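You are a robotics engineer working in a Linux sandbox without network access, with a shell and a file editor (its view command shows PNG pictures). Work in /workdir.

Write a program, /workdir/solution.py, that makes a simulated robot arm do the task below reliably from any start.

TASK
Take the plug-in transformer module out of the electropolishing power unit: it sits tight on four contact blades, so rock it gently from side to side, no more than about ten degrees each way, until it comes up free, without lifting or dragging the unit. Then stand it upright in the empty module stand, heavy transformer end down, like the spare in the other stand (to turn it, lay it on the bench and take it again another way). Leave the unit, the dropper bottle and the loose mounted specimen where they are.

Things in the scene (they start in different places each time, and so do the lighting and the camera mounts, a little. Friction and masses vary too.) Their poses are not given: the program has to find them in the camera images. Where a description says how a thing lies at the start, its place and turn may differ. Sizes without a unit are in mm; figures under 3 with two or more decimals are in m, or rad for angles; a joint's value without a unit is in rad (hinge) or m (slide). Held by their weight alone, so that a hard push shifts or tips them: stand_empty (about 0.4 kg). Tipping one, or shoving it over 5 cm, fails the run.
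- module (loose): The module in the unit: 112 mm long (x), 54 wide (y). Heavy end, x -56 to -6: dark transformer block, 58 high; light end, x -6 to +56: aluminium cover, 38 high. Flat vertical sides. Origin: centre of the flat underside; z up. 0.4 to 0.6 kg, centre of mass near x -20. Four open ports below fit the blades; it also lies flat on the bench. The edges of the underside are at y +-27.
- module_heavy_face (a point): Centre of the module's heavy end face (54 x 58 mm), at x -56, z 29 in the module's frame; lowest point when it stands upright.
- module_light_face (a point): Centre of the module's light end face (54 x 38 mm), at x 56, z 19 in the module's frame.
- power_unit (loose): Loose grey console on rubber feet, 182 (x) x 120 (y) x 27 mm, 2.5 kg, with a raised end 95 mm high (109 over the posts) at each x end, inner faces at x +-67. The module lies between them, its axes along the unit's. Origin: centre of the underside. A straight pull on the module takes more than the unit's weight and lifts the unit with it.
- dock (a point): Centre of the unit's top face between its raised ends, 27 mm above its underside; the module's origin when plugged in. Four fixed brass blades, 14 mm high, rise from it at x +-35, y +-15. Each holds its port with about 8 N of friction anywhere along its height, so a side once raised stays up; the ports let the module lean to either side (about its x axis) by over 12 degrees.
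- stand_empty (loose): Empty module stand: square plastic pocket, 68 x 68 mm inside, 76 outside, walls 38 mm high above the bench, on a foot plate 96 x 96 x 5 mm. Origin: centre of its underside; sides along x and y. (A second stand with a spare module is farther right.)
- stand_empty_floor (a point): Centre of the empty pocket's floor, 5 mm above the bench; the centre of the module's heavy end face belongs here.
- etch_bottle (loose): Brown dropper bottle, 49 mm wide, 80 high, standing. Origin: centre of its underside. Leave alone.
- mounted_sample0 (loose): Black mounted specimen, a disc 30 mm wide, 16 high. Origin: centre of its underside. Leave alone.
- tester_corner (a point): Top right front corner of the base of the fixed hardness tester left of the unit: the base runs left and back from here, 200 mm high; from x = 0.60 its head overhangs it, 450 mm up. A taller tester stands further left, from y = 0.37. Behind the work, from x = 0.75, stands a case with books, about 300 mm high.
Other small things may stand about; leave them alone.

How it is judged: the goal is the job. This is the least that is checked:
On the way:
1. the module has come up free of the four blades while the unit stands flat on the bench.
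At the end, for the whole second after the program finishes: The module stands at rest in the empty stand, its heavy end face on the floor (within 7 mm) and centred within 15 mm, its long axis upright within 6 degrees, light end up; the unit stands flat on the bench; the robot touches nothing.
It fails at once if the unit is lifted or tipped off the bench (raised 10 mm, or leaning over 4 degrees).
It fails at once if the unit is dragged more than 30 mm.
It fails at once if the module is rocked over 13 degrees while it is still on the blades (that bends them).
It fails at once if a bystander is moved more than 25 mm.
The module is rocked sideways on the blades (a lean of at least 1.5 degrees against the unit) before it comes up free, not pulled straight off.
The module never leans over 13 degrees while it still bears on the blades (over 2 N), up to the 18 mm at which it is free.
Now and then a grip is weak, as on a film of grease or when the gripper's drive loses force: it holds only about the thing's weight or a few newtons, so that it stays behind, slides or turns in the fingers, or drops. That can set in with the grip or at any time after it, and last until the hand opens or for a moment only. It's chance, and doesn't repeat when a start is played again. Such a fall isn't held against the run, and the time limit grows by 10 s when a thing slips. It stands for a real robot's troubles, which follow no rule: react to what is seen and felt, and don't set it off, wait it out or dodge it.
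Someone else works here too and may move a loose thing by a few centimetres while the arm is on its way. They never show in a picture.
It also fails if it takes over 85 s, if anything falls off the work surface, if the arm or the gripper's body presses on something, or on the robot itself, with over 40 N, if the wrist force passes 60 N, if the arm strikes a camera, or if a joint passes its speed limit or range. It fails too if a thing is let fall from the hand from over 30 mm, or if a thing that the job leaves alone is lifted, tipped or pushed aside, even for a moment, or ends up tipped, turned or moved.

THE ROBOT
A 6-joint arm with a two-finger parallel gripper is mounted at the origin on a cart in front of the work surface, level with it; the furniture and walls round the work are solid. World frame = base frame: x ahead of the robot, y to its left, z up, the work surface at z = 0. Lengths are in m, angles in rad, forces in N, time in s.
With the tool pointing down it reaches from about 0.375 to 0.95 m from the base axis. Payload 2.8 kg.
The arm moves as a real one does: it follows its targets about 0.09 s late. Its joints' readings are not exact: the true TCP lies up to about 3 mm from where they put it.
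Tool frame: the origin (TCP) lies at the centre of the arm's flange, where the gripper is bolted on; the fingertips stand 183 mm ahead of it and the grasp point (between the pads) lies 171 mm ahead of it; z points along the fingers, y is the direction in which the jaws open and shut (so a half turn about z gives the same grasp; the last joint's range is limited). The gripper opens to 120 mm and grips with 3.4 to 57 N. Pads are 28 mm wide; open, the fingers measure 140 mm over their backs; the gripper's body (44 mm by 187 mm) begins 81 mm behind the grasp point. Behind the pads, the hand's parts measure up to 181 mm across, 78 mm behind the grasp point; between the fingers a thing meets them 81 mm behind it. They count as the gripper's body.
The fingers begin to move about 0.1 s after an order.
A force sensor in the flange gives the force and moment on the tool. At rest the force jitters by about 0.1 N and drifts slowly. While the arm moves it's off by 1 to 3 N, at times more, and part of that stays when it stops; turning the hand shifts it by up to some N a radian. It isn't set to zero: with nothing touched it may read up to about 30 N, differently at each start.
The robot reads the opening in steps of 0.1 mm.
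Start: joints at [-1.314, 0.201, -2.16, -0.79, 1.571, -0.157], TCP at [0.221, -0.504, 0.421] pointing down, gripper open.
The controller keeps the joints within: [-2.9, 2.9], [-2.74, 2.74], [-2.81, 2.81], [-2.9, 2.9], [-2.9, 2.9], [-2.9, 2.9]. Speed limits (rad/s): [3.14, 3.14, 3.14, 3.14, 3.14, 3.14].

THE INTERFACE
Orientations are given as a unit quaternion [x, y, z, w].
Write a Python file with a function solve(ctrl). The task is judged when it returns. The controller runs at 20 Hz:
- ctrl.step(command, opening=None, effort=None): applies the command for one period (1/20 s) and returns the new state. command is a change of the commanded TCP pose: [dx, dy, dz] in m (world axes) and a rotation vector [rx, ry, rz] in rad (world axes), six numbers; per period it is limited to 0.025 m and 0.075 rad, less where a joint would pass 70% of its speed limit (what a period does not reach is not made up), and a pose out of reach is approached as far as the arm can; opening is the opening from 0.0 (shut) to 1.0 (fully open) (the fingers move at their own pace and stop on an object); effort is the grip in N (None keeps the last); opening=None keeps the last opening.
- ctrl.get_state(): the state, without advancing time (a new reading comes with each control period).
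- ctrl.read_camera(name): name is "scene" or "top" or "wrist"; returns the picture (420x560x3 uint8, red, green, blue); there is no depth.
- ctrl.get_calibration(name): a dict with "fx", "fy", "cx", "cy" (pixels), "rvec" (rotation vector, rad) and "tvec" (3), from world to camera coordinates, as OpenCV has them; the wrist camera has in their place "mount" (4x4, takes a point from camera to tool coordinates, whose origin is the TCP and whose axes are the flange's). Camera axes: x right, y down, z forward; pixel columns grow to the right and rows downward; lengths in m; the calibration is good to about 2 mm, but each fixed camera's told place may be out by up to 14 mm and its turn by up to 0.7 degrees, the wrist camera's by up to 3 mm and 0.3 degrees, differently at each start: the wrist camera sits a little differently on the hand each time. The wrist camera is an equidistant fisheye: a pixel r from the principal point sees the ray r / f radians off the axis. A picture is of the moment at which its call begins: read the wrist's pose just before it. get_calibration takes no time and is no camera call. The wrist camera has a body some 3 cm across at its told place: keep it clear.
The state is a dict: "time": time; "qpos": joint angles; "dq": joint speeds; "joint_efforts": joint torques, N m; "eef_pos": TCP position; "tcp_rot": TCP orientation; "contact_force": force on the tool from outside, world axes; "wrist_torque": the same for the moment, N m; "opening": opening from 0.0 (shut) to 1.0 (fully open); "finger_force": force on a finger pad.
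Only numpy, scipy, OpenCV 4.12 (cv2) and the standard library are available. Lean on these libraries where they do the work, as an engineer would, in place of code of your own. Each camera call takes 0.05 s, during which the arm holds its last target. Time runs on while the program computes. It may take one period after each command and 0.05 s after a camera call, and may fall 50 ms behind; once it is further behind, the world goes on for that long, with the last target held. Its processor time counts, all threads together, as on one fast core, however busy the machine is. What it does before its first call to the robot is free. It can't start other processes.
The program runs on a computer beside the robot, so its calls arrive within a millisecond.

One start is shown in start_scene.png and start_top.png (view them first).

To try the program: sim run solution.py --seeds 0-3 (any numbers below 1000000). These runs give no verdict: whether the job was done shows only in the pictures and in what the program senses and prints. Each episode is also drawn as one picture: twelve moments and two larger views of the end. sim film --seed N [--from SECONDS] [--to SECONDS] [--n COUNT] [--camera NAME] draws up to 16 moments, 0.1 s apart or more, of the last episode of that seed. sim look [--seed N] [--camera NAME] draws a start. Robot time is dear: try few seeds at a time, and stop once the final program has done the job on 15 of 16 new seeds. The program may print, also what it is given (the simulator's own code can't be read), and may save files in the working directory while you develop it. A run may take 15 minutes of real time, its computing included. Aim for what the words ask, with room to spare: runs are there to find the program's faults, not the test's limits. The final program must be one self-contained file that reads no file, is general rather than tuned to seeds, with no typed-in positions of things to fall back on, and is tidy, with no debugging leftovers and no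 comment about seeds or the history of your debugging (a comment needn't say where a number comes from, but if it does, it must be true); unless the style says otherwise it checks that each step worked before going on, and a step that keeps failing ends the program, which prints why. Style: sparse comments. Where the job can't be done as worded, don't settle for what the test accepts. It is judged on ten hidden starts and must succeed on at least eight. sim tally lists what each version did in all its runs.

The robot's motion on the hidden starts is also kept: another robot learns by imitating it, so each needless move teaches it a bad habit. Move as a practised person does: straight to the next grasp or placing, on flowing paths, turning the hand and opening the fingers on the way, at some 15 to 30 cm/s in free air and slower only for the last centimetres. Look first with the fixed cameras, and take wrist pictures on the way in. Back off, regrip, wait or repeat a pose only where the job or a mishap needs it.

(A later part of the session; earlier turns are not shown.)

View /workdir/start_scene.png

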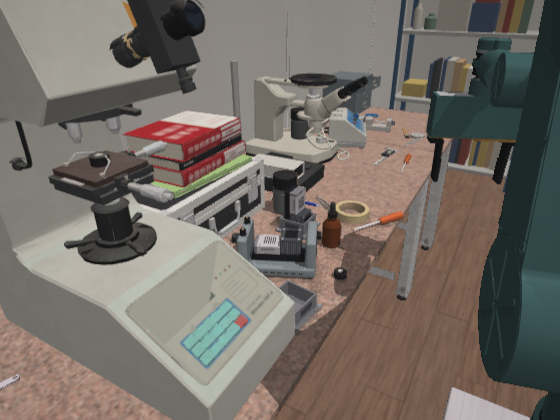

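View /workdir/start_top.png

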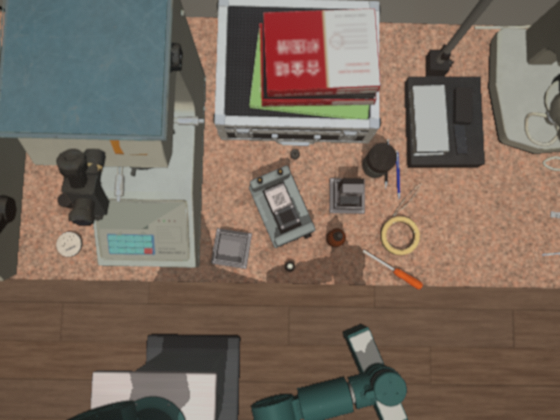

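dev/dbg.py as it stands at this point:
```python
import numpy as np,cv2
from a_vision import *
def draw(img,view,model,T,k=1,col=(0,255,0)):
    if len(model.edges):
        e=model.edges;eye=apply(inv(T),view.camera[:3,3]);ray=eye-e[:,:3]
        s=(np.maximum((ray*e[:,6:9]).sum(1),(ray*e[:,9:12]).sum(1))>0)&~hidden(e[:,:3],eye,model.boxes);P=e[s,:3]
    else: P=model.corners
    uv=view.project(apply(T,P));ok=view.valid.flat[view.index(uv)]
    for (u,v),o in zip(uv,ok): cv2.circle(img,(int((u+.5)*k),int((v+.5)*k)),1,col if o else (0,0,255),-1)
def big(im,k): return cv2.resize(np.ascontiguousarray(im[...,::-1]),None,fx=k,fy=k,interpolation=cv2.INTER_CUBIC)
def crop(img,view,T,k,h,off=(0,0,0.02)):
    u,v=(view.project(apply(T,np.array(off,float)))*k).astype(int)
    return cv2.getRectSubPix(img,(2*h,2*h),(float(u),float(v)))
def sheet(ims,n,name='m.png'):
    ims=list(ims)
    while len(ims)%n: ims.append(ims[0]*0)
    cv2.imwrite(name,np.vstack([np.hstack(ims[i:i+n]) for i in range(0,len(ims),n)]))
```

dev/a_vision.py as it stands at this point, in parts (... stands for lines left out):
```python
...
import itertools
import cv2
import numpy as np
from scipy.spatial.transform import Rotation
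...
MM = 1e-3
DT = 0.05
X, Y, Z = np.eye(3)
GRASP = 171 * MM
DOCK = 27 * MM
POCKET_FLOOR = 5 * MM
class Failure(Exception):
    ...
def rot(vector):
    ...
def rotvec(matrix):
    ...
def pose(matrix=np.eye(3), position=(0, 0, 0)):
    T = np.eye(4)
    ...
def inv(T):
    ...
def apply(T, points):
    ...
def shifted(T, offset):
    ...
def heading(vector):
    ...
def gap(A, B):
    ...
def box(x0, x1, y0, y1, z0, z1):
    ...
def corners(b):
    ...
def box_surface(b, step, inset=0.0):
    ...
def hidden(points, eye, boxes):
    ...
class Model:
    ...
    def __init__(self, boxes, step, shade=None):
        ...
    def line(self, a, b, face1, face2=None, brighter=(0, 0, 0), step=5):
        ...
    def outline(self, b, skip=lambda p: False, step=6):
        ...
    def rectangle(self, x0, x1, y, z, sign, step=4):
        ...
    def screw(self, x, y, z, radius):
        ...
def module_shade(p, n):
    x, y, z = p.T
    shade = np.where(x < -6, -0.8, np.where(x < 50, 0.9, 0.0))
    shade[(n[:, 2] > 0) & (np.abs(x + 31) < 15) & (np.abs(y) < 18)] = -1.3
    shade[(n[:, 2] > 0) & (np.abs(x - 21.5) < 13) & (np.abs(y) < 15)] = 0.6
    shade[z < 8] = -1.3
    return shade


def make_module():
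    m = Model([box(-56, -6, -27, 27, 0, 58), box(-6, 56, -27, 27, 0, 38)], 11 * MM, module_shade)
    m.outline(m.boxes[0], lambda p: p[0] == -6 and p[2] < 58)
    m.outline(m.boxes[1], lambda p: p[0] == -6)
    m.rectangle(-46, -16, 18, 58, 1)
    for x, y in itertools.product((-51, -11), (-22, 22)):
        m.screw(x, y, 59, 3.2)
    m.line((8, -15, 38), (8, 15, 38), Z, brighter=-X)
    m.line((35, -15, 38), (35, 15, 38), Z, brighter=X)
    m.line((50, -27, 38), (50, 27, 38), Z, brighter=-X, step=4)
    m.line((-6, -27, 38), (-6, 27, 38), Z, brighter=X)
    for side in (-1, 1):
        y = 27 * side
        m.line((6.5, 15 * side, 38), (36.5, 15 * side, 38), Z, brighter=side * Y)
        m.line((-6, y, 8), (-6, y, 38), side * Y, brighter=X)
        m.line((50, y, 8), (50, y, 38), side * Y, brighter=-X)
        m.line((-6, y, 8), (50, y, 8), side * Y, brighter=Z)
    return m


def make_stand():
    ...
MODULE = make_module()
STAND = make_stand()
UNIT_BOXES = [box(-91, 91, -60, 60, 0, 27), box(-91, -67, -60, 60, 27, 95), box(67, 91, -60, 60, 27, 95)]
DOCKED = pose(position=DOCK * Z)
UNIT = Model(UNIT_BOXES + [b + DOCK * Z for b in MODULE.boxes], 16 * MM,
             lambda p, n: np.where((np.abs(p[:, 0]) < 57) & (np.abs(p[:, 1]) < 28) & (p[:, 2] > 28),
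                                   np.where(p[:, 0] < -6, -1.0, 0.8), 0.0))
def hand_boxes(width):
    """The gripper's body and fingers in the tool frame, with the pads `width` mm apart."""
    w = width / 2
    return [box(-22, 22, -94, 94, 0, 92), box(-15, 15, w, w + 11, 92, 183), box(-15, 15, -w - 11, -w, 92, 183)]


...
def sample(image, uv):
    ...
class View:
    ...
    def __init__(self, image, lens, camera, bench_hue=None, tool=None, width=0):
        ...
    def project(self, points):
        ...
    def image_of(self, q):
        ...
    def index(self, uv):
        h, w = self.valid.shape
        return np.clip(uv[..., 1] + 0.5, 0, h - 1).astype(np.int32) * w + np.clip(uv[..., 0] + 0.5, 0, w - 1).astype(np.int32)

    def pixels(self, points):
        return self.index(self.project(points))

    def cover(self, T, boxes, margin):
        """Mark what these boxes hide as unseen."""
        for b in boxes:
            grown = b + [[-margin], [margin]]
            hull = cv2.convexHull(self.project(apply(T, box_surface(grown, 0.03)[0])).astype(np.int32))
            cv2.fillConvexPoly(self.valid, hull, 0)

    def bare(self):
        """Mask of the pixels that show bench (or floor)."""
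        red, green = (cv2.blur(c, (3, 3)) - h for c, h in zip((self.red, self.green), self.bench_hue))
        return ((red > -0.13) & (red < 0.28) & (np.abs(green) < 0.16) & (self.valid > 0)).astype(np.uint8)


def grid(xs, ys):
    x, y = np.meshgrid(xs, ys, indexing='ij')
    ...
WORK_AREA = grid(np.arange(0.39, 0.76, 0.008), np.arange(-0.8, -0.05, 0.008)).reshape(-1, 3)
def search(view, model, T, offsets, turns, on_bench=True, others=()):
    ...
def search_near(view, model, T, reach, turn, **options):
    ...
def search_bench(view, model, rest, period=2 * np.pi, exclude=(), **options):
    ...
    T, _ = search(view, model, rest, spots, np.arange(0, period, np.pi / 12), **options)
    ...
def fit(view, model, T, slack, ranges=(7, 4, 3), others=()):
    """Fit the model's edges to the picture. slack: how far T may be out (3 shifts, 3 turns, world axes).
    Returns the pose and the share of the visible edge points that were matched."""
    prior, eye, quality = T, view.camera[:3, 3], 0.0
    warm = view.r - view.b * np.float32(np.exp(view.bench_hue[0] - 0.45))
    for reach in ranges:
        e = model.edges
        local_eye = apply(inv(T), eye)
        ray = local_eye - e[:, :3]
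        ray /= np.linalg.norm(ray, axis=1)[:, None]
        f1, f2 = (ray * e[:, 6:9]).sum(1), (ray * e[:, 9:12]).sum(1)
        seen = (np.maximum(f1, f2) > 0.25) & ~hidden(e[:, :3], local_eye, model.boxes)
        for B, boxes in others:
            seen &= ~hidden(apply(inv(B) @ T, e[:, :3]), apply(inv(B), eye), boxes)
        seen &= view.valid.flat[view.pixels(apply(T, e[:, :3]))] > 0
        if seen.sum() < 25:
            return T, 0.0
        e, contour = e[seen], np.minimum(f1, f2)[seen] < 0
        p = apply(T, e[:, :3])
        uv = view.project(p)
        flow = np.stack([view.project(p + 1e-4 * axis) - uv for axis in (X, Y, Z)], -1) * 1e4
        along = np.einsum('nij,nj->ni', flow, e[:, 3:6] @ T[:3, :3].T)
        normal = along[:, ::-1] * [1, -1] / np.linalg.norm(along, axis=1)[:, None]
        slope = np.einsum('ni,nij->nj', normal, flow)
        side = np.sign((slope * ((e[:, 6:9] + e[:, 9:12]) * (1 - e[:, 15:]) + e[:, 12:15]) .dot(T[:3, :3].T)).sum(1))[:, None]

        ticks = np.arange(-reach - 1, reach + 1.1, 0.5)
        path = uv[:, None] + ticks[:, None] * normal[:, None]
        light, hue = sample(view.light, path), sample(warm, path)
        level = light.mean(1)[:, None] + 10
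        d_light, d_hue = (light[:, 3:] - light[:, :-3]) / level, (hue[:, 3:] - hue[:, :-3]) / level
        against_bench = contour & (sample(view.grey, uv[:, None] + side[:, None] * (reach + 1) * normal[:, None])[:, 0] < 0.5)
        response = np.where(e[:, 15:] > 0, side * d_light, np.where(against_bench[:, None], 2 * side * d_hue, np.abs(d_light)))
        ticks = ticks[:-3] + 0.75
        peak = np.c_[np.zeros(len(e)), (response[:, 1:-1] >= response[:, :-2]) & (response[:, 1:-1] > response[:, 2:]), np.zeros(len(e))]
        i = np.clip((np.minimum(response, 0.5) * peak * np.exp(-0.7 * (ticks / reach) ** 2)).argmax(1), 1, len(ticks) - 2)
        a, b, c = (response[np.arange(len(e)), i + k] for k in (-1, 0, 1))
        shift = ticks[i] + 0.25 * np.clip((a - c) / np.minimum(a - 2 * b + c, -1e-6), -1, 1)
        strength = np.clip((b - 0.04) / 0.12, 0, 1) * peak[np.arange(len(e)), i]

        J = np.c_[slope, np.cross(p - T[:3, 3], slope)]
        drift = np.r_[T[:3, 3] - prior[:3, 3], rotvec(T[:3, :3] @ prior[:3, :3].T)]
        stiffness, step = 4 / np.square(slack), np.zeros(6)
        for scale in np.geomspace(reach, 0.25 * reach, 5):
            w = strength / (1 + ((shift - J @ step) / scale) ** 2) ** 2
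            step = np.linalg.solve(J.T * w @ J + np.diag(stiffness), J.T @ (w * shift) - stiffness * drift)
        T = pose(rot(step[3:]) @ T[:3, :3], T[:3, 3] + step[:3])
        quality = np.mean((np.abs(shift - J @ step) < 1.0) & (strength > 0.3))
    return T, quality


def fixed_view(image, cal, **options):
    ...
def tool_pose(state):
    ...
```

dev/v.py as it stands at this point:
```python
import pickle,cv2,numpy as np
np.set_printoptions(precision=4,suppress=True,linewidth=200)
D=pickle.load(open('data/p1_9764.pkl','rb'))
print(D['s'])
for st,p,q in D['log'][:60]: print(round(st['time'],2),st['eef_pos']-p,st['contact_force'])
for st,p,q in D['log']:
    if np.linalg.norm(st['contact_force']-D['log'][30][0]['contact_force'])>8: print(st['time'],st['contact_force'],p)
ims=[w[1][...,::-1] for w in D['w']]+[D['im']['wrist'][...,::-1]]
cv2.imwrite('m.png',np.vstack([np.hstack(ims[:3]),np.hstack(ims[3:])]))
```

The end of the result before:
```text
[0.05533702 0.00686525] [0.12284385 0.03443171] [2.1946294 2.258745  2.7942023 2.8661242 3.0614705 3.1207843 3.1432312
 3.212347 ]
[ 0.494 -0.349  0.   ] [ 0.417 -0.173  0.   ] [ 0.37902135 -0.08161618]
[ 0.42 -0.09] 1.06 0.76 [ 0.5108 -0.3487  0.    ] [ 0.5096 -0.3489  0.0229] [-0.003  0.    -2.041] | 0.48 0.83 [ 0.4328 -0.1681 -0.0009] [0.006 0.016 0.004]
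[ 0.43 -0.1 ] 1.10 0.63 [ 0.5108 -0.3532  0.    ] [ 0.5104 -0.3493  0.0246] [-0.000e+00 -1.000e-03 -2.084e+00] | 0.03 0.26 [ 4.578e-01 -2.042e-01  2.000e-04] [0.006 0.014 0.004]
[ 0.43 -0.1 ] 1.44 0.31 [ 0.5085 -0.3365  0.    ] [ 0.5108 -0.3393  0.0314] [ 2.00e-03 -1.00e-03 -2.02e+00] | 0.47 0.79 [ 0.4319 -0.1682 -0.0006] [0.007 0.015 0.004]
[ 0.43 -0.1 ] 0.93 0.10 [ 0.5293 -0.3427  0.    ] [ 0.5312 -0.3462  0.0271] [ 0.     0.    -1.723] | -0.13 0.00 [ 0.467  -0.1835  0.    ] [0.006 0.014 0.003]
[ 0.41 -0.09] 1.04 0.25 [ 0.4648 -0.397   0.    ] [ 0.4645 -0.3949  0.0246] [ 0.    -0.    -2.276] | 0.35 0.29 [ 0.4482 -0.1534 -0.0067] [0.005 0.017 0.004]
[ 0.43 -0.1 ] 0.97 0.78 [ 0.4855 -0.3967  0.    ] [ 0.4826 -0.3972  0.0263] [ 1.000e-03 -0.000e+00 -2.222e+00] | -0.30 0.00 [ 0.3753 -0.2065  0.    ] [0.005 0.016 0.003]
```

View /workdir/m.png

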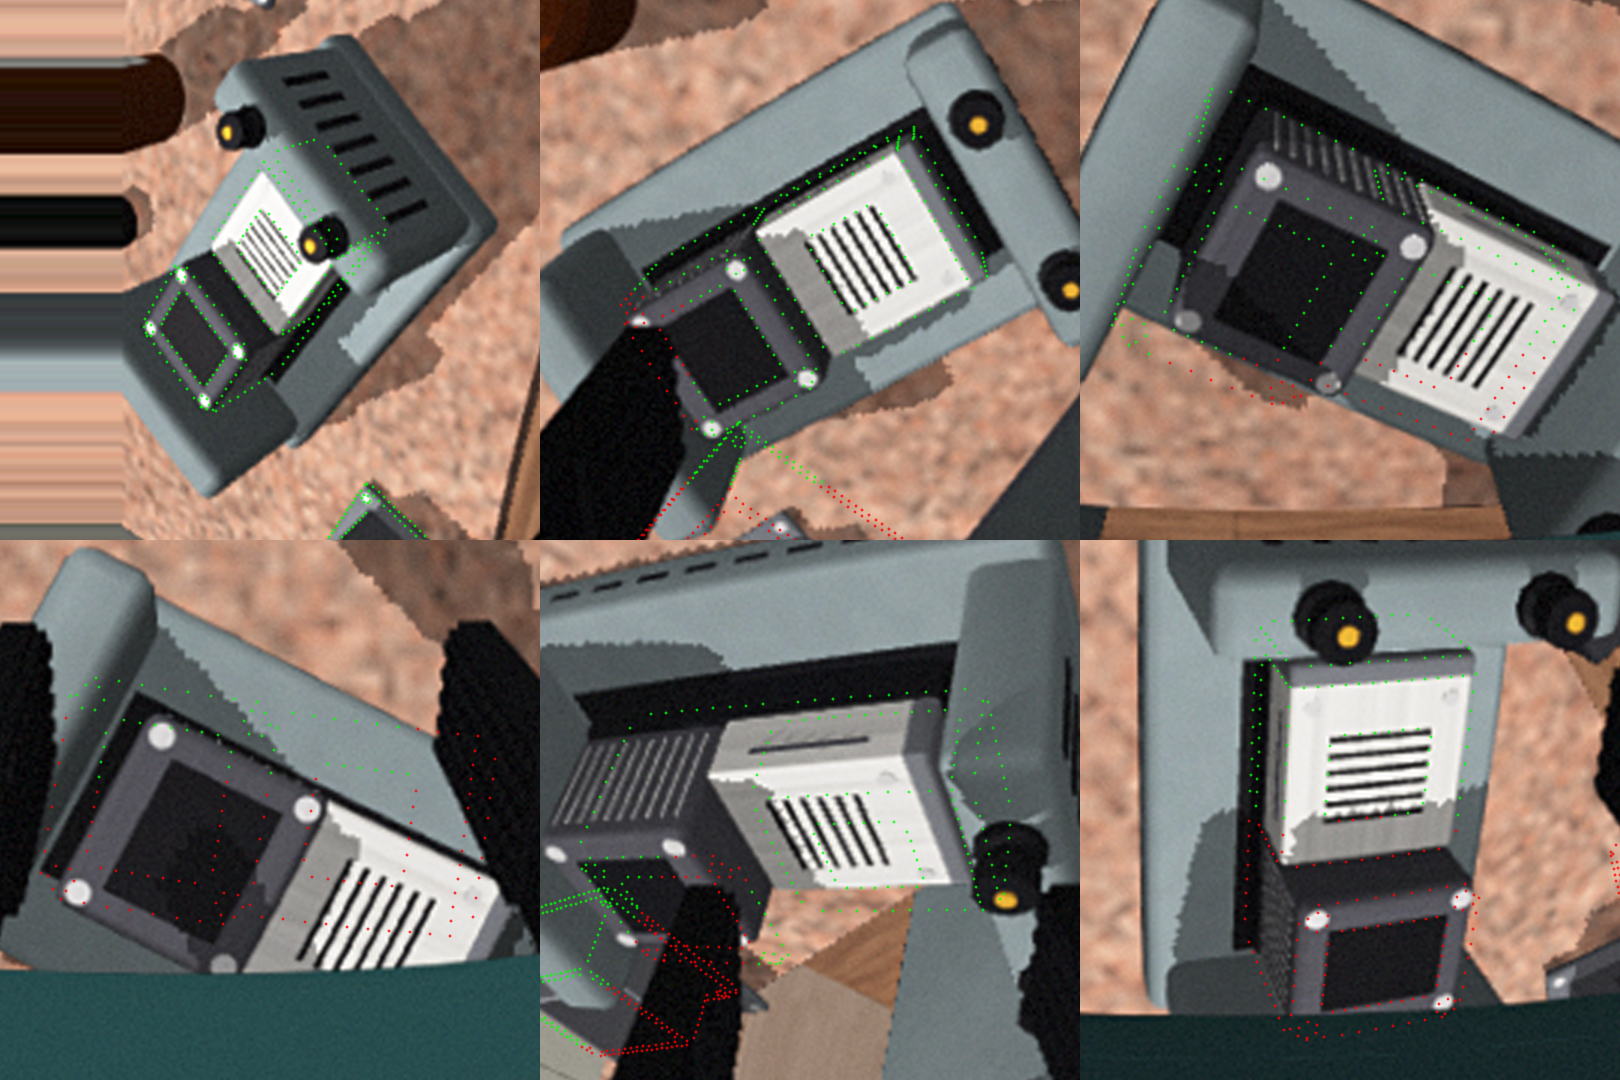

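```bash
cd /workdir; python3 - <<'E'
s=open('dev/a_vision.py').read()
old=s[s.index("    def cover("):s.index("    def bare(")]
new='''    def cover(self, T, boxes, margin):
        """Mark what these boxes hide as unseen. They are cut into slices, because the fisheye bends long edges."""
        for lo, hi in boxes:
            cuts = np.linspace(lo[1] - margin, hi[1] + margin, int((hi[1] - lo[1]) / 0.02) + 2)
            slices = np.array([corners(np.array([[lo[0] - margin, a, lo[2] - margin], [hi[0] + margin, b, hi[2] + margin]]))
                               for a, b in zip(cuts, cuts[1:])])
            for uv in self.project(apply(T, slices)):
                cv2.fillConvexPoly(self.valid, cv2.convexHull(uv.astype(np.int32)), 0)

'''
s=s.replace(old,new).replace("box(-22, 22, -94, 94, 0, 92), box(-15, 15, w, w + 11, 92, 183), box(-15, 15, -w - 11, -w, 92, 183)","box(-22, 22, -94, 94, 20, 86), box(-14, 14, w, w + 11, 86, 183), box(-14, 14, -w - 11, -w, 86, 183)")
open('dev/a_vision.py','w').write(s)
E
cat > dev/t3.py <<'E'
import pickle,time
from dbg import *
out=[];out2=[]
D=pickle.load(open('data/p1_9764.pkl','rb'));top=fixed_view(D['im']['top'],D['cal']['top']);U,_=search_bench(top,UNIT,pose())
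for s,im in [(D['s'],D['im']['wrist'])]+D['w']:
    t0=time.process_time();T=tool_pose(s);v=View(im,D['cal']['wrist'],T@D['cal']['wrist']['mount'],top.bench_hue,T,s['opening']*120);t1=time.process_time()
    U2,sc=search_near(v,UNIT,U,.05,.3);M,sc2=search_near(v,MODULE,U2@DOCKED,.018,.14,on_bench=False,others=[(U2,UNIT_BOXES)]);t2=time.process_time()
    M,q=fit(v,MODULE,M,[.01,.01,.005,.01,.01,.1],others=[(U2,UNIT_BOXES)]);t3=time.process_time()
    print(v.bench_hue.round(2),'%.2f %.2f %.2f'%(sc,sc2,q),U2[:3,3].round(4),M[:3,3].round(4),rotvec(M[:3,:3]).round(3),np.diff([t0,t1,t2,t3]).round(3))
    o=big(im,3);draw(o,v,MODULE,M,3);out.append(crop(o,v,M,3,280));o=big(im,1);o[v.valid==0,2]+=60;out2.append(o)
sheet(out,3);sheet(out2,3,'m2.png')
E
python3 dev/t3.py
```

View /workdir/m.png

View /workdir/m2.png

```text
[ 0.42 -0.09] 1.06 1.70 0.30 [ 0.5108 -0.3487  0.    ] [ 0.498  -0.3686  0.028 ] [ 0.     0.    -2.029] [0.005 0.022 0.004]
[ 0.43 -0.09] 1.13 1.71 0.61 [ 0.5108 -0.3532  0.    ] [ 0.5104 -0.3494  0.0247] [-0.000e+00 -1.000e-03 -2.085e+00] [0.007 0.019 0.005]
[ 0.43 -0.1 ] 1.50 1.79 0.78 [ 0.5168 -0.343   0.    ] [ 0.5076 -0.3516  0.025 ] [-2.000e-03 -3.000e-03 -2.052e+00] [0.005 0.022 0.005]
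[ 0.43 -0.1 ] 1.35 1.63 0.28 [ 0.5085 -0.3427  0.    ] [ 0.5189 -0.354   0.0283] [ 0.     0.    -1.885] [0.005 0.017 0.003]
[ 0.41 -0.09] 1.07 1.57 0.22 [ 0.4648 -0.393   0.    ] [ 0.4703 -0.395   0.0252] [ 0.00e+00 -1.00e-03 -2.47e+00] [0.004 0.02  0.004]
[ 0.42 -0.1 ] 1.18 1.61 0.35 [ 0.4775 -0.405   0.    ] [ 0.4742 -0.4085  0.025 ] [ 0.000e+00 -1.000e-03 -2.249e+00] [0.004 0.02  0.004]
```

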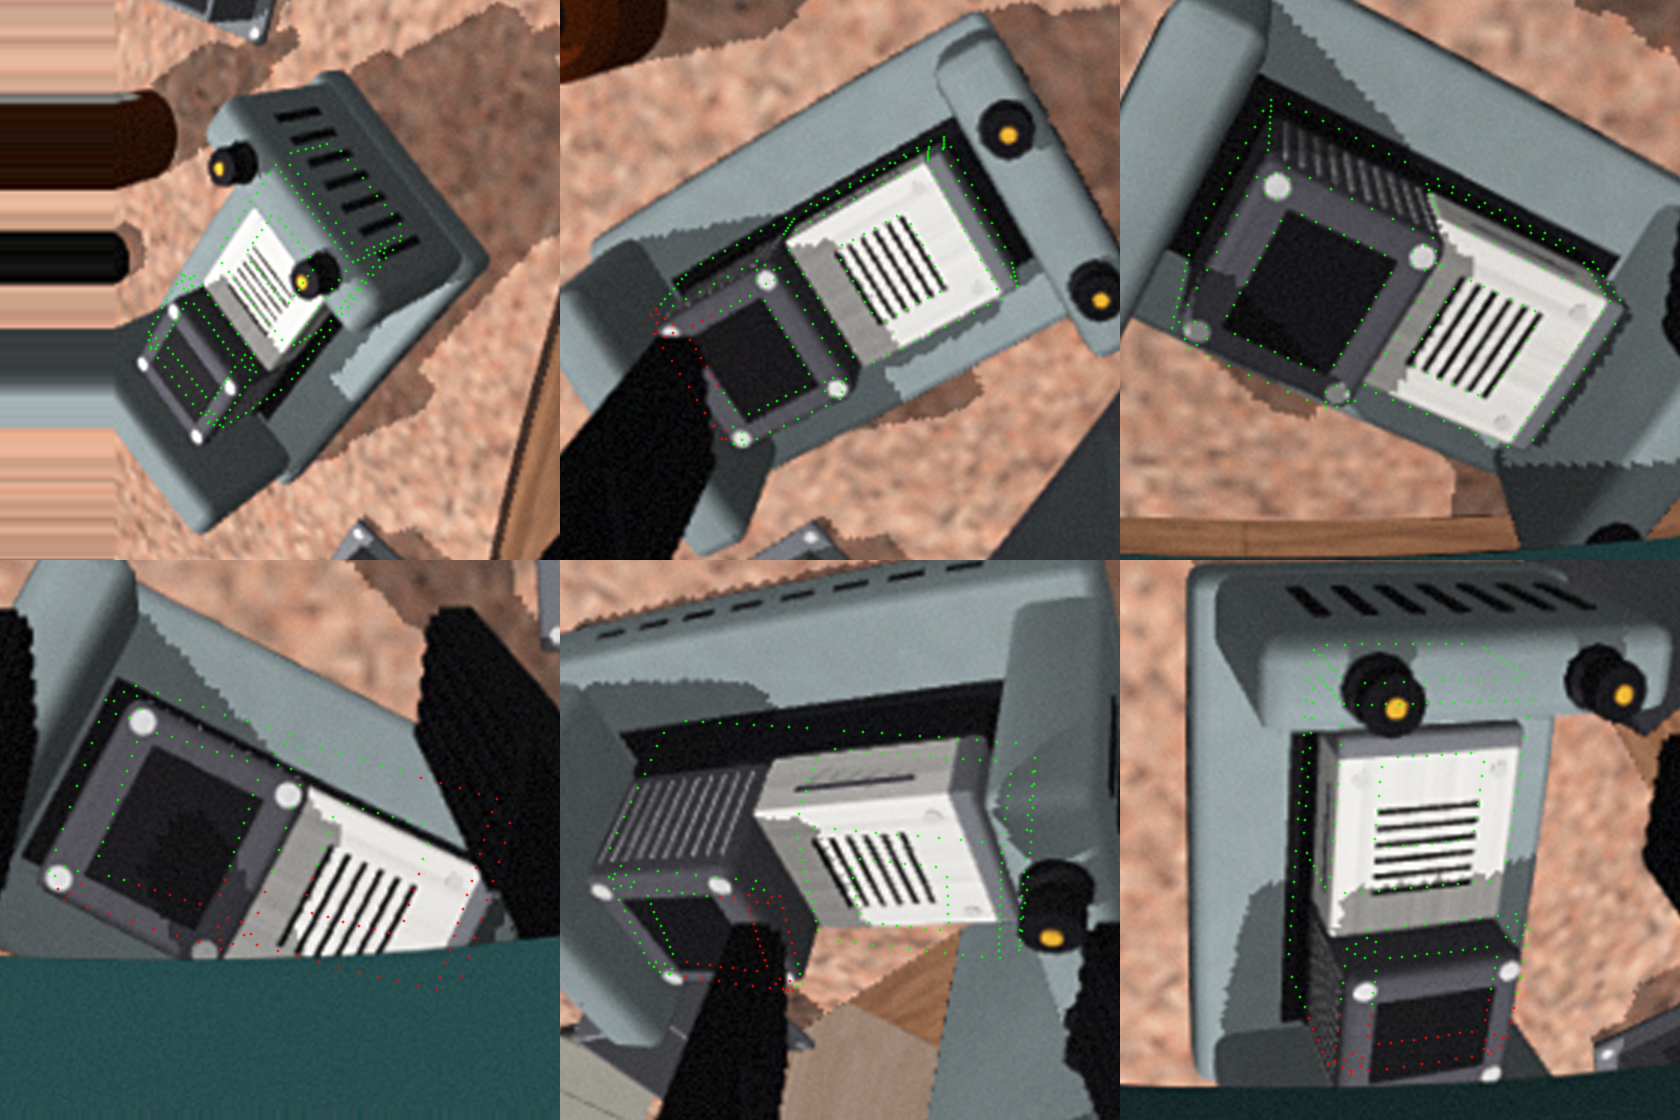

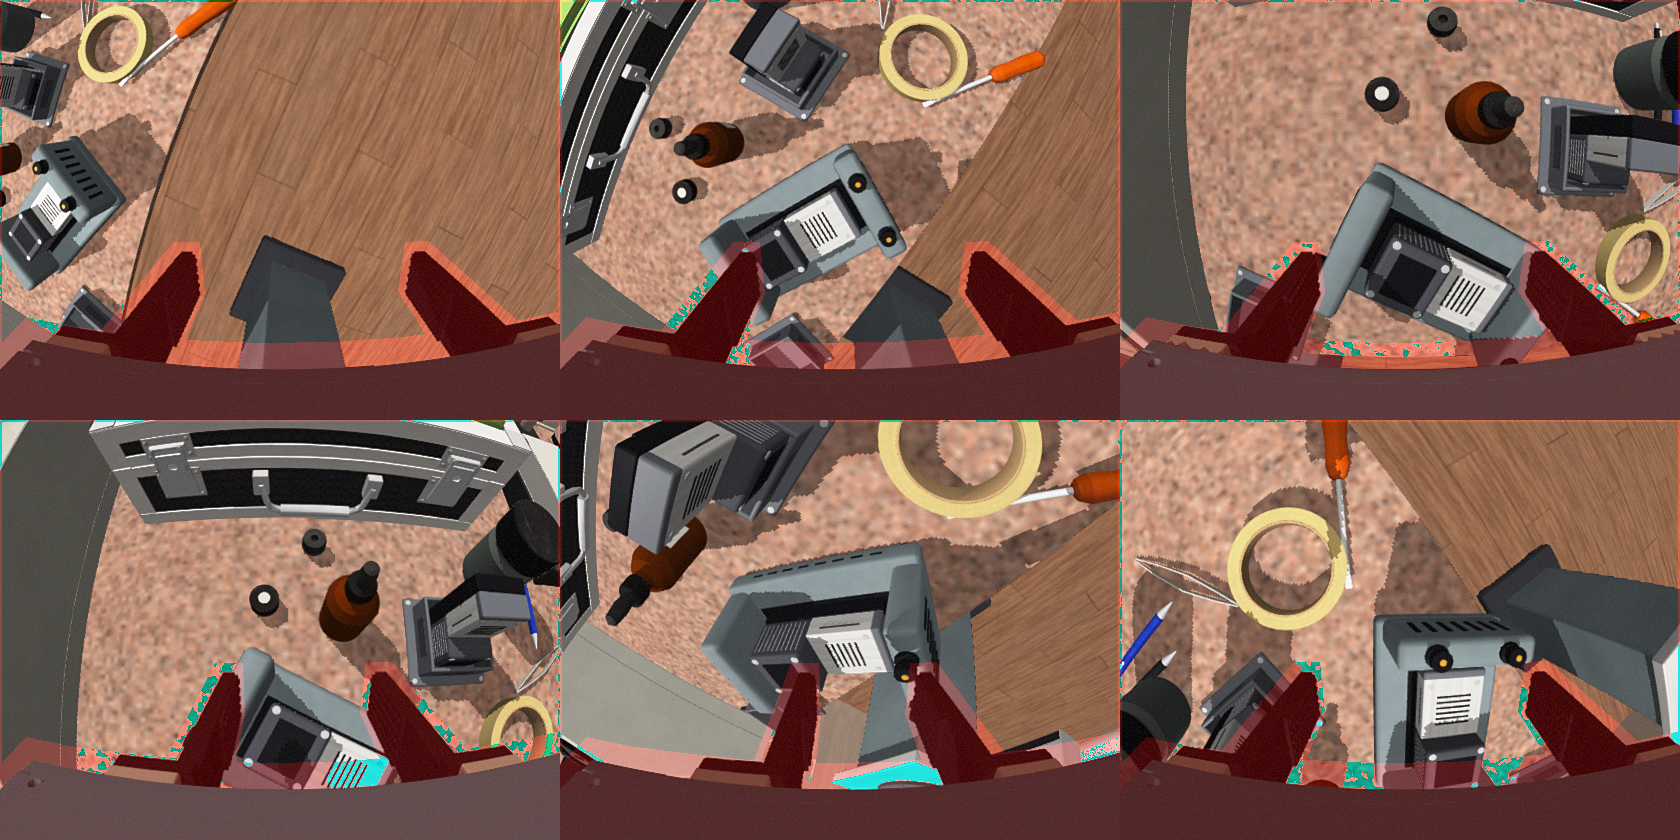

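```bash
cd /workdir; python3 - <<'E'
s=open('dev/a_vision.py').read()
s=s.replace("20, 86), box(-14, 14, w, w + 11, 86, 183), box(-14, 14, -w - 11, -w, 86, 183)","20, 80), box(-13, 13, w, w + 11, 80, 182), box(-13, 13, -w - 11, -w, 80, 182)")
s=s.replace("shade[z < 8] = -1.3","shade[n[:, 2] < 0] = -1.3")
s=s.replace("""        m.line((-6, y, 8), (-6, y, 38), side * Y, brighter=X)
        m.line((50, y, 8), (50, y, 38), side * Y, brighter=-X)
        m.line((-6, y, 8), (50, y, 8), side * Y, brighter=Z)
""","""        m.line((-6, y, 0), (-6, y, 38), side * Y, brighter=X)
        m.line((50, y, 0), (50, y, 38), side * Y, brighter=-X)
""")
a=s.index("def fit(");b=s.index("        ticks = np.arange(-reach - 1")
new='''def visible_edges(view, model, T, others):
    """For the edge points in sight: their places, the image normal (towards the outside of a box, or the bright
    side of a marking), its pixels per metre of world motion, and which are markings and which contours."""
    e, eye = model.edges, view.camera[:3, 3]
    local_eye = apply(inv(T), eye)
    ray = local_eye - e[:, :3]
    ray /= np.linalg.norm(ray, axis=1)[:, None]
    f1, f2 = (ray * e[:, 6:9]).sum(1), (ray * e[:, 9:12]).sum(1)
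    seen = (np.maximum(f1, f2) > 0.25) & ~hidden(e[:, :3], local_eye, model.boxes)
    for B, boxes in others:
        seen &= ~hidden(apply(inv(B) @ T, e[:, :3]), apply(inv(B), eye), boxes)
    e, contour = e[seen], np.minimum(f1, f2)[seen] < 0
    p, marking = apply(T, e[:, :3]), e[:, 15] > 0
    uv = view.project(p)
    flow = np.stack([view.project(p + 1e-4 * axis) - uv for axis in (X, Y, Z)], -1) * 1e4
    along = np.einsum('nij,nj->ni', flow, e[:, 3:6] @ T[:3, :3].T)
    normal = along[:, ::-1] * [1, -1] / np.linalg.norm(along, axis=1)[:, None]
    slope = np.einsum('ni,nij->nj', normal, flow)
    outward = np.where(marking[:, None], e[:, 12:15], e[:, 6:9] + e[:, 9:12]) @ T[:3, :3].T
    side = np.sign((slope * outward).sum(1))[:, None]
    return p, normal * side, slope * side, marking, contour


def search_edges(view, model, attitudes, offsets, others=()):
    """Best of the poses moved by the offsets, judged by the picture's gradients along the model's edges."""
    blur = np.clip(1.2 * MM * view.lens['fx'] / np.linalg.norm(attitudes[0][:3, 3] - view.camera[:3, 3]), 0.8, 2.5)
    smooth = cv2.GaussianBlur(view.log_light, (0, 0), blur)
    gx, gy = cv2.Sobel(smooth, -1, 1, 0), cv2.Sobel(smooth, -1, 0, 1)
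    scale = view.valid / (cv2.magnitude(gx, gy) + np.float32(0.4 / blur))
    gx, gy = gx * scale, gy * scale
    moves = (offsets @ view.camera[:3, :3]).astype(np.float32)
    best, best_score = attitudes[0], -np.inf
    for A in attitudes:
        p, normal, _, marking, _ = visible_edges(view, model, A, others)
        keep = marking | (np.arange(len(p)) % 2 == 0)
        p, normal, marking = p[keep], normal[keep].astype(np.float32), marking[keep]
        at = view.index(view.image_of(apply(inv(view.camera), p).astype(np.float32) + moves[:, None]))
        match = gx.take(at) * normal[:, 0] + gy.take(at) * normal[:, 1]
        score = np.where(marking, match, np.abs(match) - 0.2).sum(1) / (view.valid.take(at).sum(1) + 0.5 * len(p) + 1)
        i = score.argmax()
        if score[i] > best_score:
            best, best_score = shifted(A, offsets[i]), score[i]
    return best, best_score


def turned(T, axis, angles, about=(0, 0, 0)):
    """The pose T turned by each angle about a world axis through its own point `about`."""
    centre = apply(T, np.array(about, float))
    return [pose(rot(a * axis), centre) @ shifted(T, -centre) for a in angles]


def square(reach, step):
    ticks = np.arange(-reach, reach + step / 2, step)
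    return grid(ticks, ticks).reshape(-1, 3)


def fit(view, model, T, slack, prior=None, ranges=(7, 4, 3), others=()):
    """Fit the model's edges to the picture. slack: how far the prior may be out (3 shifts, 3 turns, world axes).
    Returns the pose and the share of the visible edge points that were matched."""
    prior, quality = T if prior is None else prior, 0.0
    warm = view.r - view.b * np.float32(np.exp(view.bench_hue[0] - 0.45))
    for reach in ranges:
        edges = visible_edges(view, model, T, others)
        seen = view.valid.take(view.pixels(edges[0])) > 0
        if seen.sum() < 40:
            return T, 0.0
        p, normal, slope, marking, contour = (a[seen] for a in edges)
        uv, rows = view.project(p), np.arange(len(p))

'''
s=s[:a]+new+s[b:]
a=s.index("        against_bench =");b=s.index("        J = np.c_")
s=s[:a]+'''        on_bench = contour & (sample(view.grey, uv[:, None] + (reach + 1) * normal[:, None])[:, 0] < 0.5)
        response = np.where(marking[:, None], d_light, np.where(on_bench[:, None], 2 * d_hue, np.abs(d_light)))
        ticks = ticks[:-3] + 0.75
        peak = np.pad((response[:, 1:-1] >= response[:, :-2]) & (response[:, 1:-1] > response[:, 2:]), ((0, 0), (1, 1)))
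        i = (np.minimum(response, 0.5) * peak * np.exp(-0.7 * (ticks / reach) ** 2)).argmax(1).clip(1, len(ticks) - 2)
        a, b, c = (response[rows, i + k] for k in (-1, 0, 1))
        shift = ticks[i] + 0.25 * np.clip((a - c) / np.minimum(a - 2 * b + c, -1e-6), -1, 1)
        strength = np.clip((b - 0.04) / 0.12, 0, 1) * peak[rows, i]

'''+s[b:]
open('dev/a_vision.py','w').write(s)
s=open('dev/t3.py').read()
s=s.replace("search_near(v,MODULE,U2@DOCKED,.018,.14,on_bench=False,","search_edges(v,MODULE,turned(U2@DOCKED,Z,np.arange(-3,4)*.06),square(.021,.003),")
open('dev/t3.py','w').write(s)
E
python3 dev/t3.py
```

View /workdir/m.png

```text
[ 0.42 -0.09] 1.06 0.35 0.77 [ 0.5108 -0.3487  0.    ] [ 0.509  -0.3495  0.0237] [-0.003 -0.    -2.045] [0.005 0.027 0.004]
[ 0.43 -0.09] 1.13 0.41 0.85 [ 0.5108 -0.3532  0.    ] [ 0.5091 -0.3483  0.0233] [-0.000e+00 -2.000e-03 -2.049e+00] [0.009 0.04  0.007]
[ 0.43 -0.1 ] 1.45 0.41 0.80 [ 0.5128 -0.349   0.    ] [ 0.5076 -0.3517  0.0249] [-2.000e-03 -3.000e-03 -2.051e+00] [0.008 0.041 0.006]
[ 0.43 -0.1 ] 1.46 0.32 0.92 [ 0.5065 -0.3427  0.    ] [ 0.5088 -0.351   0.0226] [-0.     0.    -2.053] [0.006 0.038 0.006]
[ 0.41 -0.09] 1.06 0.32 0.69 [ 0.465  -0.3907  0.    ] [ 0.4777 -0.3954  0.0244] [-2.000e-03 -0.000e+00 -2.221e+00] [0.006 0.045 0.007]
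[ 0.42 -0.09] 1.20 0.35 0.73 [ 0.4775 -0.405   0.    ] [ 0.4826 -0.3965  0.0248] [-0.000e+00 -1.000e-03 -2.225e+00] [0.007 0.045 0.006]
```

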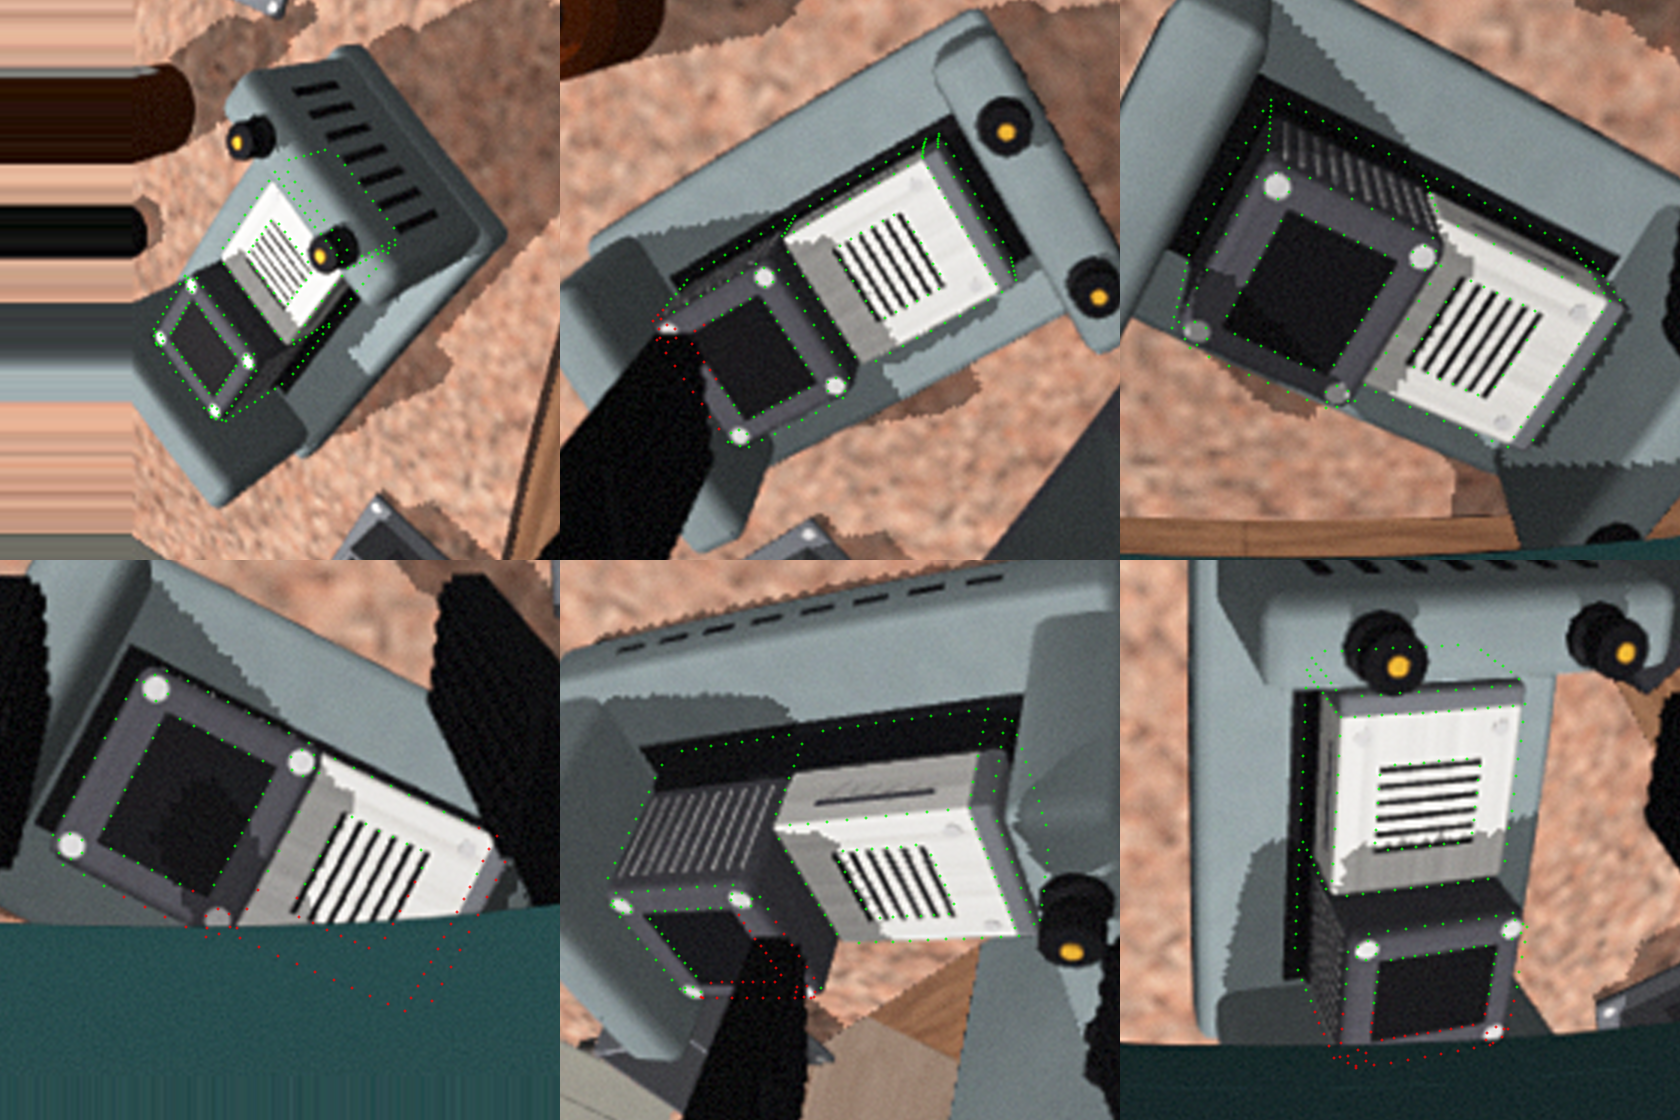

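```bash
cd /workdir; cat > dev/lag.py <<'E'
import pickle
from a_vision import *
np.set_printoptions(precision=2,suppress=True,linewidth=200)
D=pickle.load(open('data/p1_9764.pkl','rb'));L=D['log']
t=np.array([l[0]['time'] for l in L]);P=np.array([l[1] for l in L]);M=np.array([l[0]['eef_pos'] for l in L])
R0=Rotation.from_quat(D['s']['tcp_rot'])
for i in range(2,len(L),3):
    Rm=Rotation.from_quat(L[i][0]['tcp_rot']);Rc=Rotation.from_quat(L[i-1][2])
    e=Rc.inv()*Rm
    print(t[i].round(2),(M[i]-(.75*P[i-1]+.25*P[i-2]))*1e3,e.as_rotvec()*1e3,Rm.inv().apply(L[i][0]['contact_force']),Rm.inv().apply(L[i][0]['wrist_torque']),Rm.inv().apply([0,0,-1]))
E
python3 dev/lag.py
```

```text
0.3 [-2.12 -0.88  0.34] [-0.52  0.08  1.73] [-9.62  8.22  7.15] [-0.11 -0.01  0.04] [0.02 0.   1.  ]
0.45 [-4.27 -1.53  2.53] [-1.05  3.67  5.07] [-9.78  8.29  8.56] [-0.04 -0.06  0.05] [0.01 0.   1.  ]
0.6 [-4.51 -2.74  6.87] [-2.44 13.62  4.75] [-11.03   7.32   7.45] [-0.03 -0.03  0.07] [-0. -0.  1.]
0.75 [-5.4  -2.94  6.57] [-2.21 12.31  4.98] [-10.66   7.41   8.43] [-0.01 -0.04  0.05] [-0. -0.  1.]
0.9 [-6.   -3.19  6.62] [-1.91 12.2   5.21] [-9.76  6.38  8.09] [-0.01 -0.04  0.02] [-0. -0.  1.]
1.05 [-6.16 -3.24  6.55] [-1.35 11.93  5.07] [-11.63   7.05   7.47] [ 0.01 -0.03  0.04] [-0.  0.  1.]
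1.2 [-5.85 -3.08  6.39] [-0.59 11.55  4.5 ] [-11.3    5.14   7.73] [-0.01 -0.04  0.01] [-0.01  0.    1.  ]
1.35 [-5.06 -2.76  6.33] [ 0.36 12.14  3.57] [-11.06   6.39   8.67] [ 0.   -0.04  0.02] [-0.01  0.    1.  ]
1.5 [-3.73 -2.4   6.71] [ 0.27 15.25  2.32] [-10.58   4.47   7.39] [ 0.02 -0.03  0.03] [-0.01  0.    1.  ]
1.65 [-1.78 -2.42  7.5 ] [-0.28 19.84  1.18] [-11.89   5.19   7.11] [ 0.04 -0.02  0.03] [-0.02 -0.    1.  ]
1.8 [ 0.06 -1.81  6.62] [-1.41 17.12 -0.33] [-11.35   5.39   7.49] [ 0.06 -0.05  0.03] [-0.02 -0.    1.  ]
1.95 [ 0.41 -1.87  6.6 ] [-2.25 16.66  0.11] [-11.88   5.59   7.27] [-0.01 -0.03  0.01] [-0.02 -0.    1.  ]
2.15 [ 0.44 -1.87  6.53] [-2.34 16.08  0.11] [-11.64   5.37   7.26] [-0.02 -0.05  0.02] [-0.02 -0.    1.  ]
2.3 [-0.39 -2.91  7.46] [-3.11 14.25 13.84] [-10.32   6.65   6.04] [-0.03 -0.02  0.04] [-0.01 -0.    1.  ]
2.45 [-0.5  -3.98  8.17] [-4.18 11.95 26.39] [-11.22   4.61   5.64] [-0.02 -0.02  0.02] [-0.01 -0.    1.  ]
2.6 [-0.15 -5.26 10.07] [-5.44 14.89 35.83] [-12.85   3.37   6.58] [-0.01 -0.03  0.  ] [-0.01 -0.01  1.  ]
2.75 [ 0.07 -6.02 11.13] [-7.56 16.18 41.53] [-12.57   0.79   6.98] [-0.03 -0.03 -0.04] [-0.02 -0.01  1.  ]
2.9 [ 0.04 -5.97 10.7 ] [-7.25 14.52 43.38] [-11.99  -1.62   6.32] [-0.02 -0.02 -0.06] [-0.01 -0.01  1.  ]
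3.05 [-0.22 -5.38  9.54] [-6.1  11.91 41.48] [-11.01  -3.26   7.03] [-0.04 -0.04 -0.08] [-0.01 -0.01  1.  ]
3.2 [-0.82 -4.18  7.45] [-3.49  8.12 35.78] [-10.88  -4.39   7.16] [-0.03 -0.04 -0.09] [-0.01 -0.    1.  ]
3.35 [-1.15 -2.92  5.31] [-0.44  5.   26.27] [-10.5   -6.76   7.81] [-0.03 -0.03 -0.1 ] [-0.01 -0.    1.  ]
3.5 [-0.37 -2.3   4.76] [-0.    6.1  12.75] [-9.32 -7.49  7.5 ] [-0.03 -0.04 -0.13] [-0.01  0.    1.  ]
3.65 [ 0.32 -2.03  5.57] [-1.76 11.27  1.71] [-9.37 -7.1   6.86] [-0.08 -0.04 -0.11] [-0.01 -0.    1.  ]
3.8 [ 0.43 -2.04  5.86] [-1.97 13.27  0.66] [-9.12 -7.25  7.88] [-0.07 -0.06 -0.12] [-0.01 -0.    1.  ]
4.0 [ 2.24 -2.12  7.95] [-4.4  13.53 -0.99] [-9.09 -7.85  7.81] [-0.06 -0.12 -0.12] [-0.02 -0.    1.  ]
4.15 [ 6.33 -0.19 11.28] [-8.23 10.68 -6.76] [-10.06  -7.23   7.08] [-0.   -0.07 -0.1 ] [-0.07 -0.01  1.  ]
4.3 [ 7.11 -0.01 11.09] [-7.71  3.25 -7.47] [-10.84  -7.51   7.4 ] [-0.05 -0.12 -0.11] [-0.13 -0.01  0.99]
4.45 [ 7.46 -0.23 10.96] [-7.3  -0.79 -7.7 ] [-11.04  -7.96   4.63] [-0.05 -0.2  -0.12] [-0.22 -0.01  0.98]
4.6 [ 7.45 -0.51 10.72] [-7.01 -1.77 -7.9 ] [-12.57  -7.89   3.21] [-0.01 -0.24 -0.13] [-0.31 -0.01  0.95]
4.75 [ 7.09 -0.79 10.31] [-6.73  0.18 -8.04] [-12.59  -8.58   3.38] [-0.03 -0.3  -0.13] [-0.39 -0.01  0.92]
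4.9 [ 6.36 -1.03  9.76] [-6.51  5.05 -8.06] [-13.55  -8.22   1.84] [-0.03 -0.35 -0.14] [-0.45 -0.01  0.89]
5.05 [ 5.27 -1.21  9.11] [-6.34 12.94 -7.85] [-13.58  -7.35   1.29] [-0.04 -0.38 -0.13] [-0.49 -0.01  0.87]
5.2 [ 3.08 -1.24  8.11] [-4.52 18.35 -5.31] [-13.28  -7.36   0.99] [-0.03 -0.4  -0.12] [-0.5  -0.01  0.87]
5.35 [ 1.76 -1.56  7.55] [-3.76 17.54 -2.8 ] [-13.8   -7.5    0.98] [-0.05 -0.38 -0.12] [-0.49 -0.    0.87]
5.55 [ 0.56 -0.87  7.35] [-5.58 23.53 -7.93] [-12.98  -7.74   0.22] [-0.04 -0.33 -0.12] [-0.49 -0.    0.87]
5.7 [-1.77  2.5   0.35] [ 5.51 18.71 -9.42] [-14.55  -6.24   2.55] [-0.02 -0.39 -0.13] [-0.46  0.03  0.89]
5.85 [-1.82  3.42  0.62] [  2.97  25.5  -16.55] [-13.08  -5.17   2.12] [-0.07 -0.31 -0.1 ] [-0.42  0.07  0.91]
6.0 [-1.99  4.36  0.32] [  1.77  29.49 -21.8 ] [-13.45  -5.27   3.99] [-0.1  -0.27 -0.12] [-0.35  0.11  0.93]
6.15 [-2.12  5.08 -0.07] [  0.8   32.2  -25.76] [-12.72  -3.78   3.86] [-0.16 -0.18 -0.1 ] [-0.25  0.16  0.95]
6.3 [-2.19  5.58 -0.55] [  0.06  33.68 -28.42] [-12.59  -0.92   7.13] [-0.21 -0.15 -0.05] [-0.14  0.2   0.97]
6.45 [ 3.57 12.27  0.81] [ 40.19  51.9  -38.78] [-14.33 -31.68  -0.69] [ 6.23 -0.3   0.07] [-0.04  0.28  0.96]
6.6 [0.79 9.55 2.05] [  9.28  38.28 -35.86] [-11.27  -7.28  12.61] [1.24 0.08 0.01] [0.1  0.27 0.96]
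6.75 [0.48 9.17 1.22] [ 14.87  36.09 -33.8 ] [-7.32 -6.14 17.71] [ 1.99  0.68 -0.1 ] [0.22 0.28 0.93]
6.9 [ 0.05  8.62 -0.14] [ 12.4   29.12 -29.42] [-5.67 -2.59 17.74] [ 1.67  0.35 -0.  ] [0.33 0.27 0.9 ]
7.05 [ 0.62  7.62 -0.21] [ 10.96  25.22 -25.44] [-6.57 -1.57 14.45] [1.46 0.15 0.02] [0.42 0.25 0.87]
7.2 [-1.17  2.27  2.92] [ -1.86  27.56 -17.23] [-4.85  6.67 11.93] [-0.17  0.33  0.05] [0.49 0.22 0.85]
7.35 [-1.35  1.14  1.74] [-2.15 19.43 -9.86] [-2.81  7.26 12.73] [-0.21  0.33  0.06] [0.53 0.2  0.82]
7.5 [-0.88 -0.28  2.26] [-1.39 12.22 -1.53] [-3.11  7.58 12.12] [-0.2   0.34  0.08] [0.54 0.2  0.82]
7.65 [-0.24 -1.12  4.16] [-1.49 13.39 -0.26] [-3.05  7.55 11.67] [-0.19  0.34  0.05] [0.54 0.2  0.82]
7.85 [ 0.1  -1.75  5.14] [-1.6  13.66 -0.69] [-2.34  7.45 12.31] [-0.18  0.34  0.06] [0.54 0.2  0.82]
8.0 [ 0.39 -3.85  4.53] [-2.27  7.44 -7.68] [-3.26  7.9  10.99] [-0.15  0.39  0.07] [0.54 0.18 0.82]
8.15 [-1.12 -5.12  3.23] [ -2.5    2.4  -13.94] [-2.64  7.11 11.97] [-0.12  0.35  0.07] [0.53 0.15 0.83]
8.3 [-2.79 -7.15  3.48] [ -1.6    0.54 -18.22] [-2.78  8.92 11.23] [-0.12  0.33  0.08] [0.51 0.1  0.85]
8.45 [-2.49 -7.23  3.51] [  1.89  -2.94 -23.41] [-3.34  9.68 11.42] [-0.01  0.29  0.09] [0.48 0.05 0.87]
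8.6 [-2.4  -7.42  3.57] [  0.2   -4.9  -27.01] [-2.11 10.03 11.03] [0.02 0.28 0.09] [ 0.44 -0.01  0.9 ]
8.75 [-2.28 -7.51  3.63] [ -1.28  -6.11 -29.06] [-2.26 11.21 11.12] [0.06 0.24 0.1 ] [ 0.38 -0.07  0.92]
8.9 [-2.17 -7.54  3.71] [ -2.72  -6.47 -29.51] [-1.75 10.6  10.51] [0.11 0.17 0.11] [ 0.32 -0.12  0.94]
9.05 [-2.05 -7.49  3.8 ] [ -4.04  -5.99 -28.37] [-1.21 11.34  9.75] [0.13 0.11 0.1 ] [ 0.24 -0.15  0.96]
9.2 [-1.92 -7.37  3.94] [ -5.11  -4.65 -25.63] [-0.03 10.59  9.58] [0.16 0.04 0.11] [ 0.17 -0.18  0.97]
9.35 [-1.8  -7.18  4.11] [ -5.91  -2.57 -21.24] [-0.79 11.5  10.75] [ 0.17 -0.01  0.12] [ 0.1  -0.2   0.97]
9.5 [-1.7  -6.92  4.31] [ -6.43   0.17 -15.19] [ 0.46 10.66 11.34] [ 0.2  -0.08  0.11] [ 0.05 -0.2   0.98]
9.65 [-1.62 -6.58  4.53] [-6.64  3.55 -7.45] [-0.32 11.31  9.79] [ 0.19 -0.1   0.12] [ 0.01 -0.21  0.98]
9.8 [-1.32 -5.39  5.09] [-5.49  9.75  1.14] [ 0.62 12.19  9.69] [ 0.17 -0.11  0.15] [-0.01 -0.2   0.98]
9.95 [-0.35 -3.5   5.92] [-3.86 13.43  2.25] [ 1.68 12.86  9.74] [ 0.19 -0.14  0.14] [-0.01 -0.2   0.98]
```

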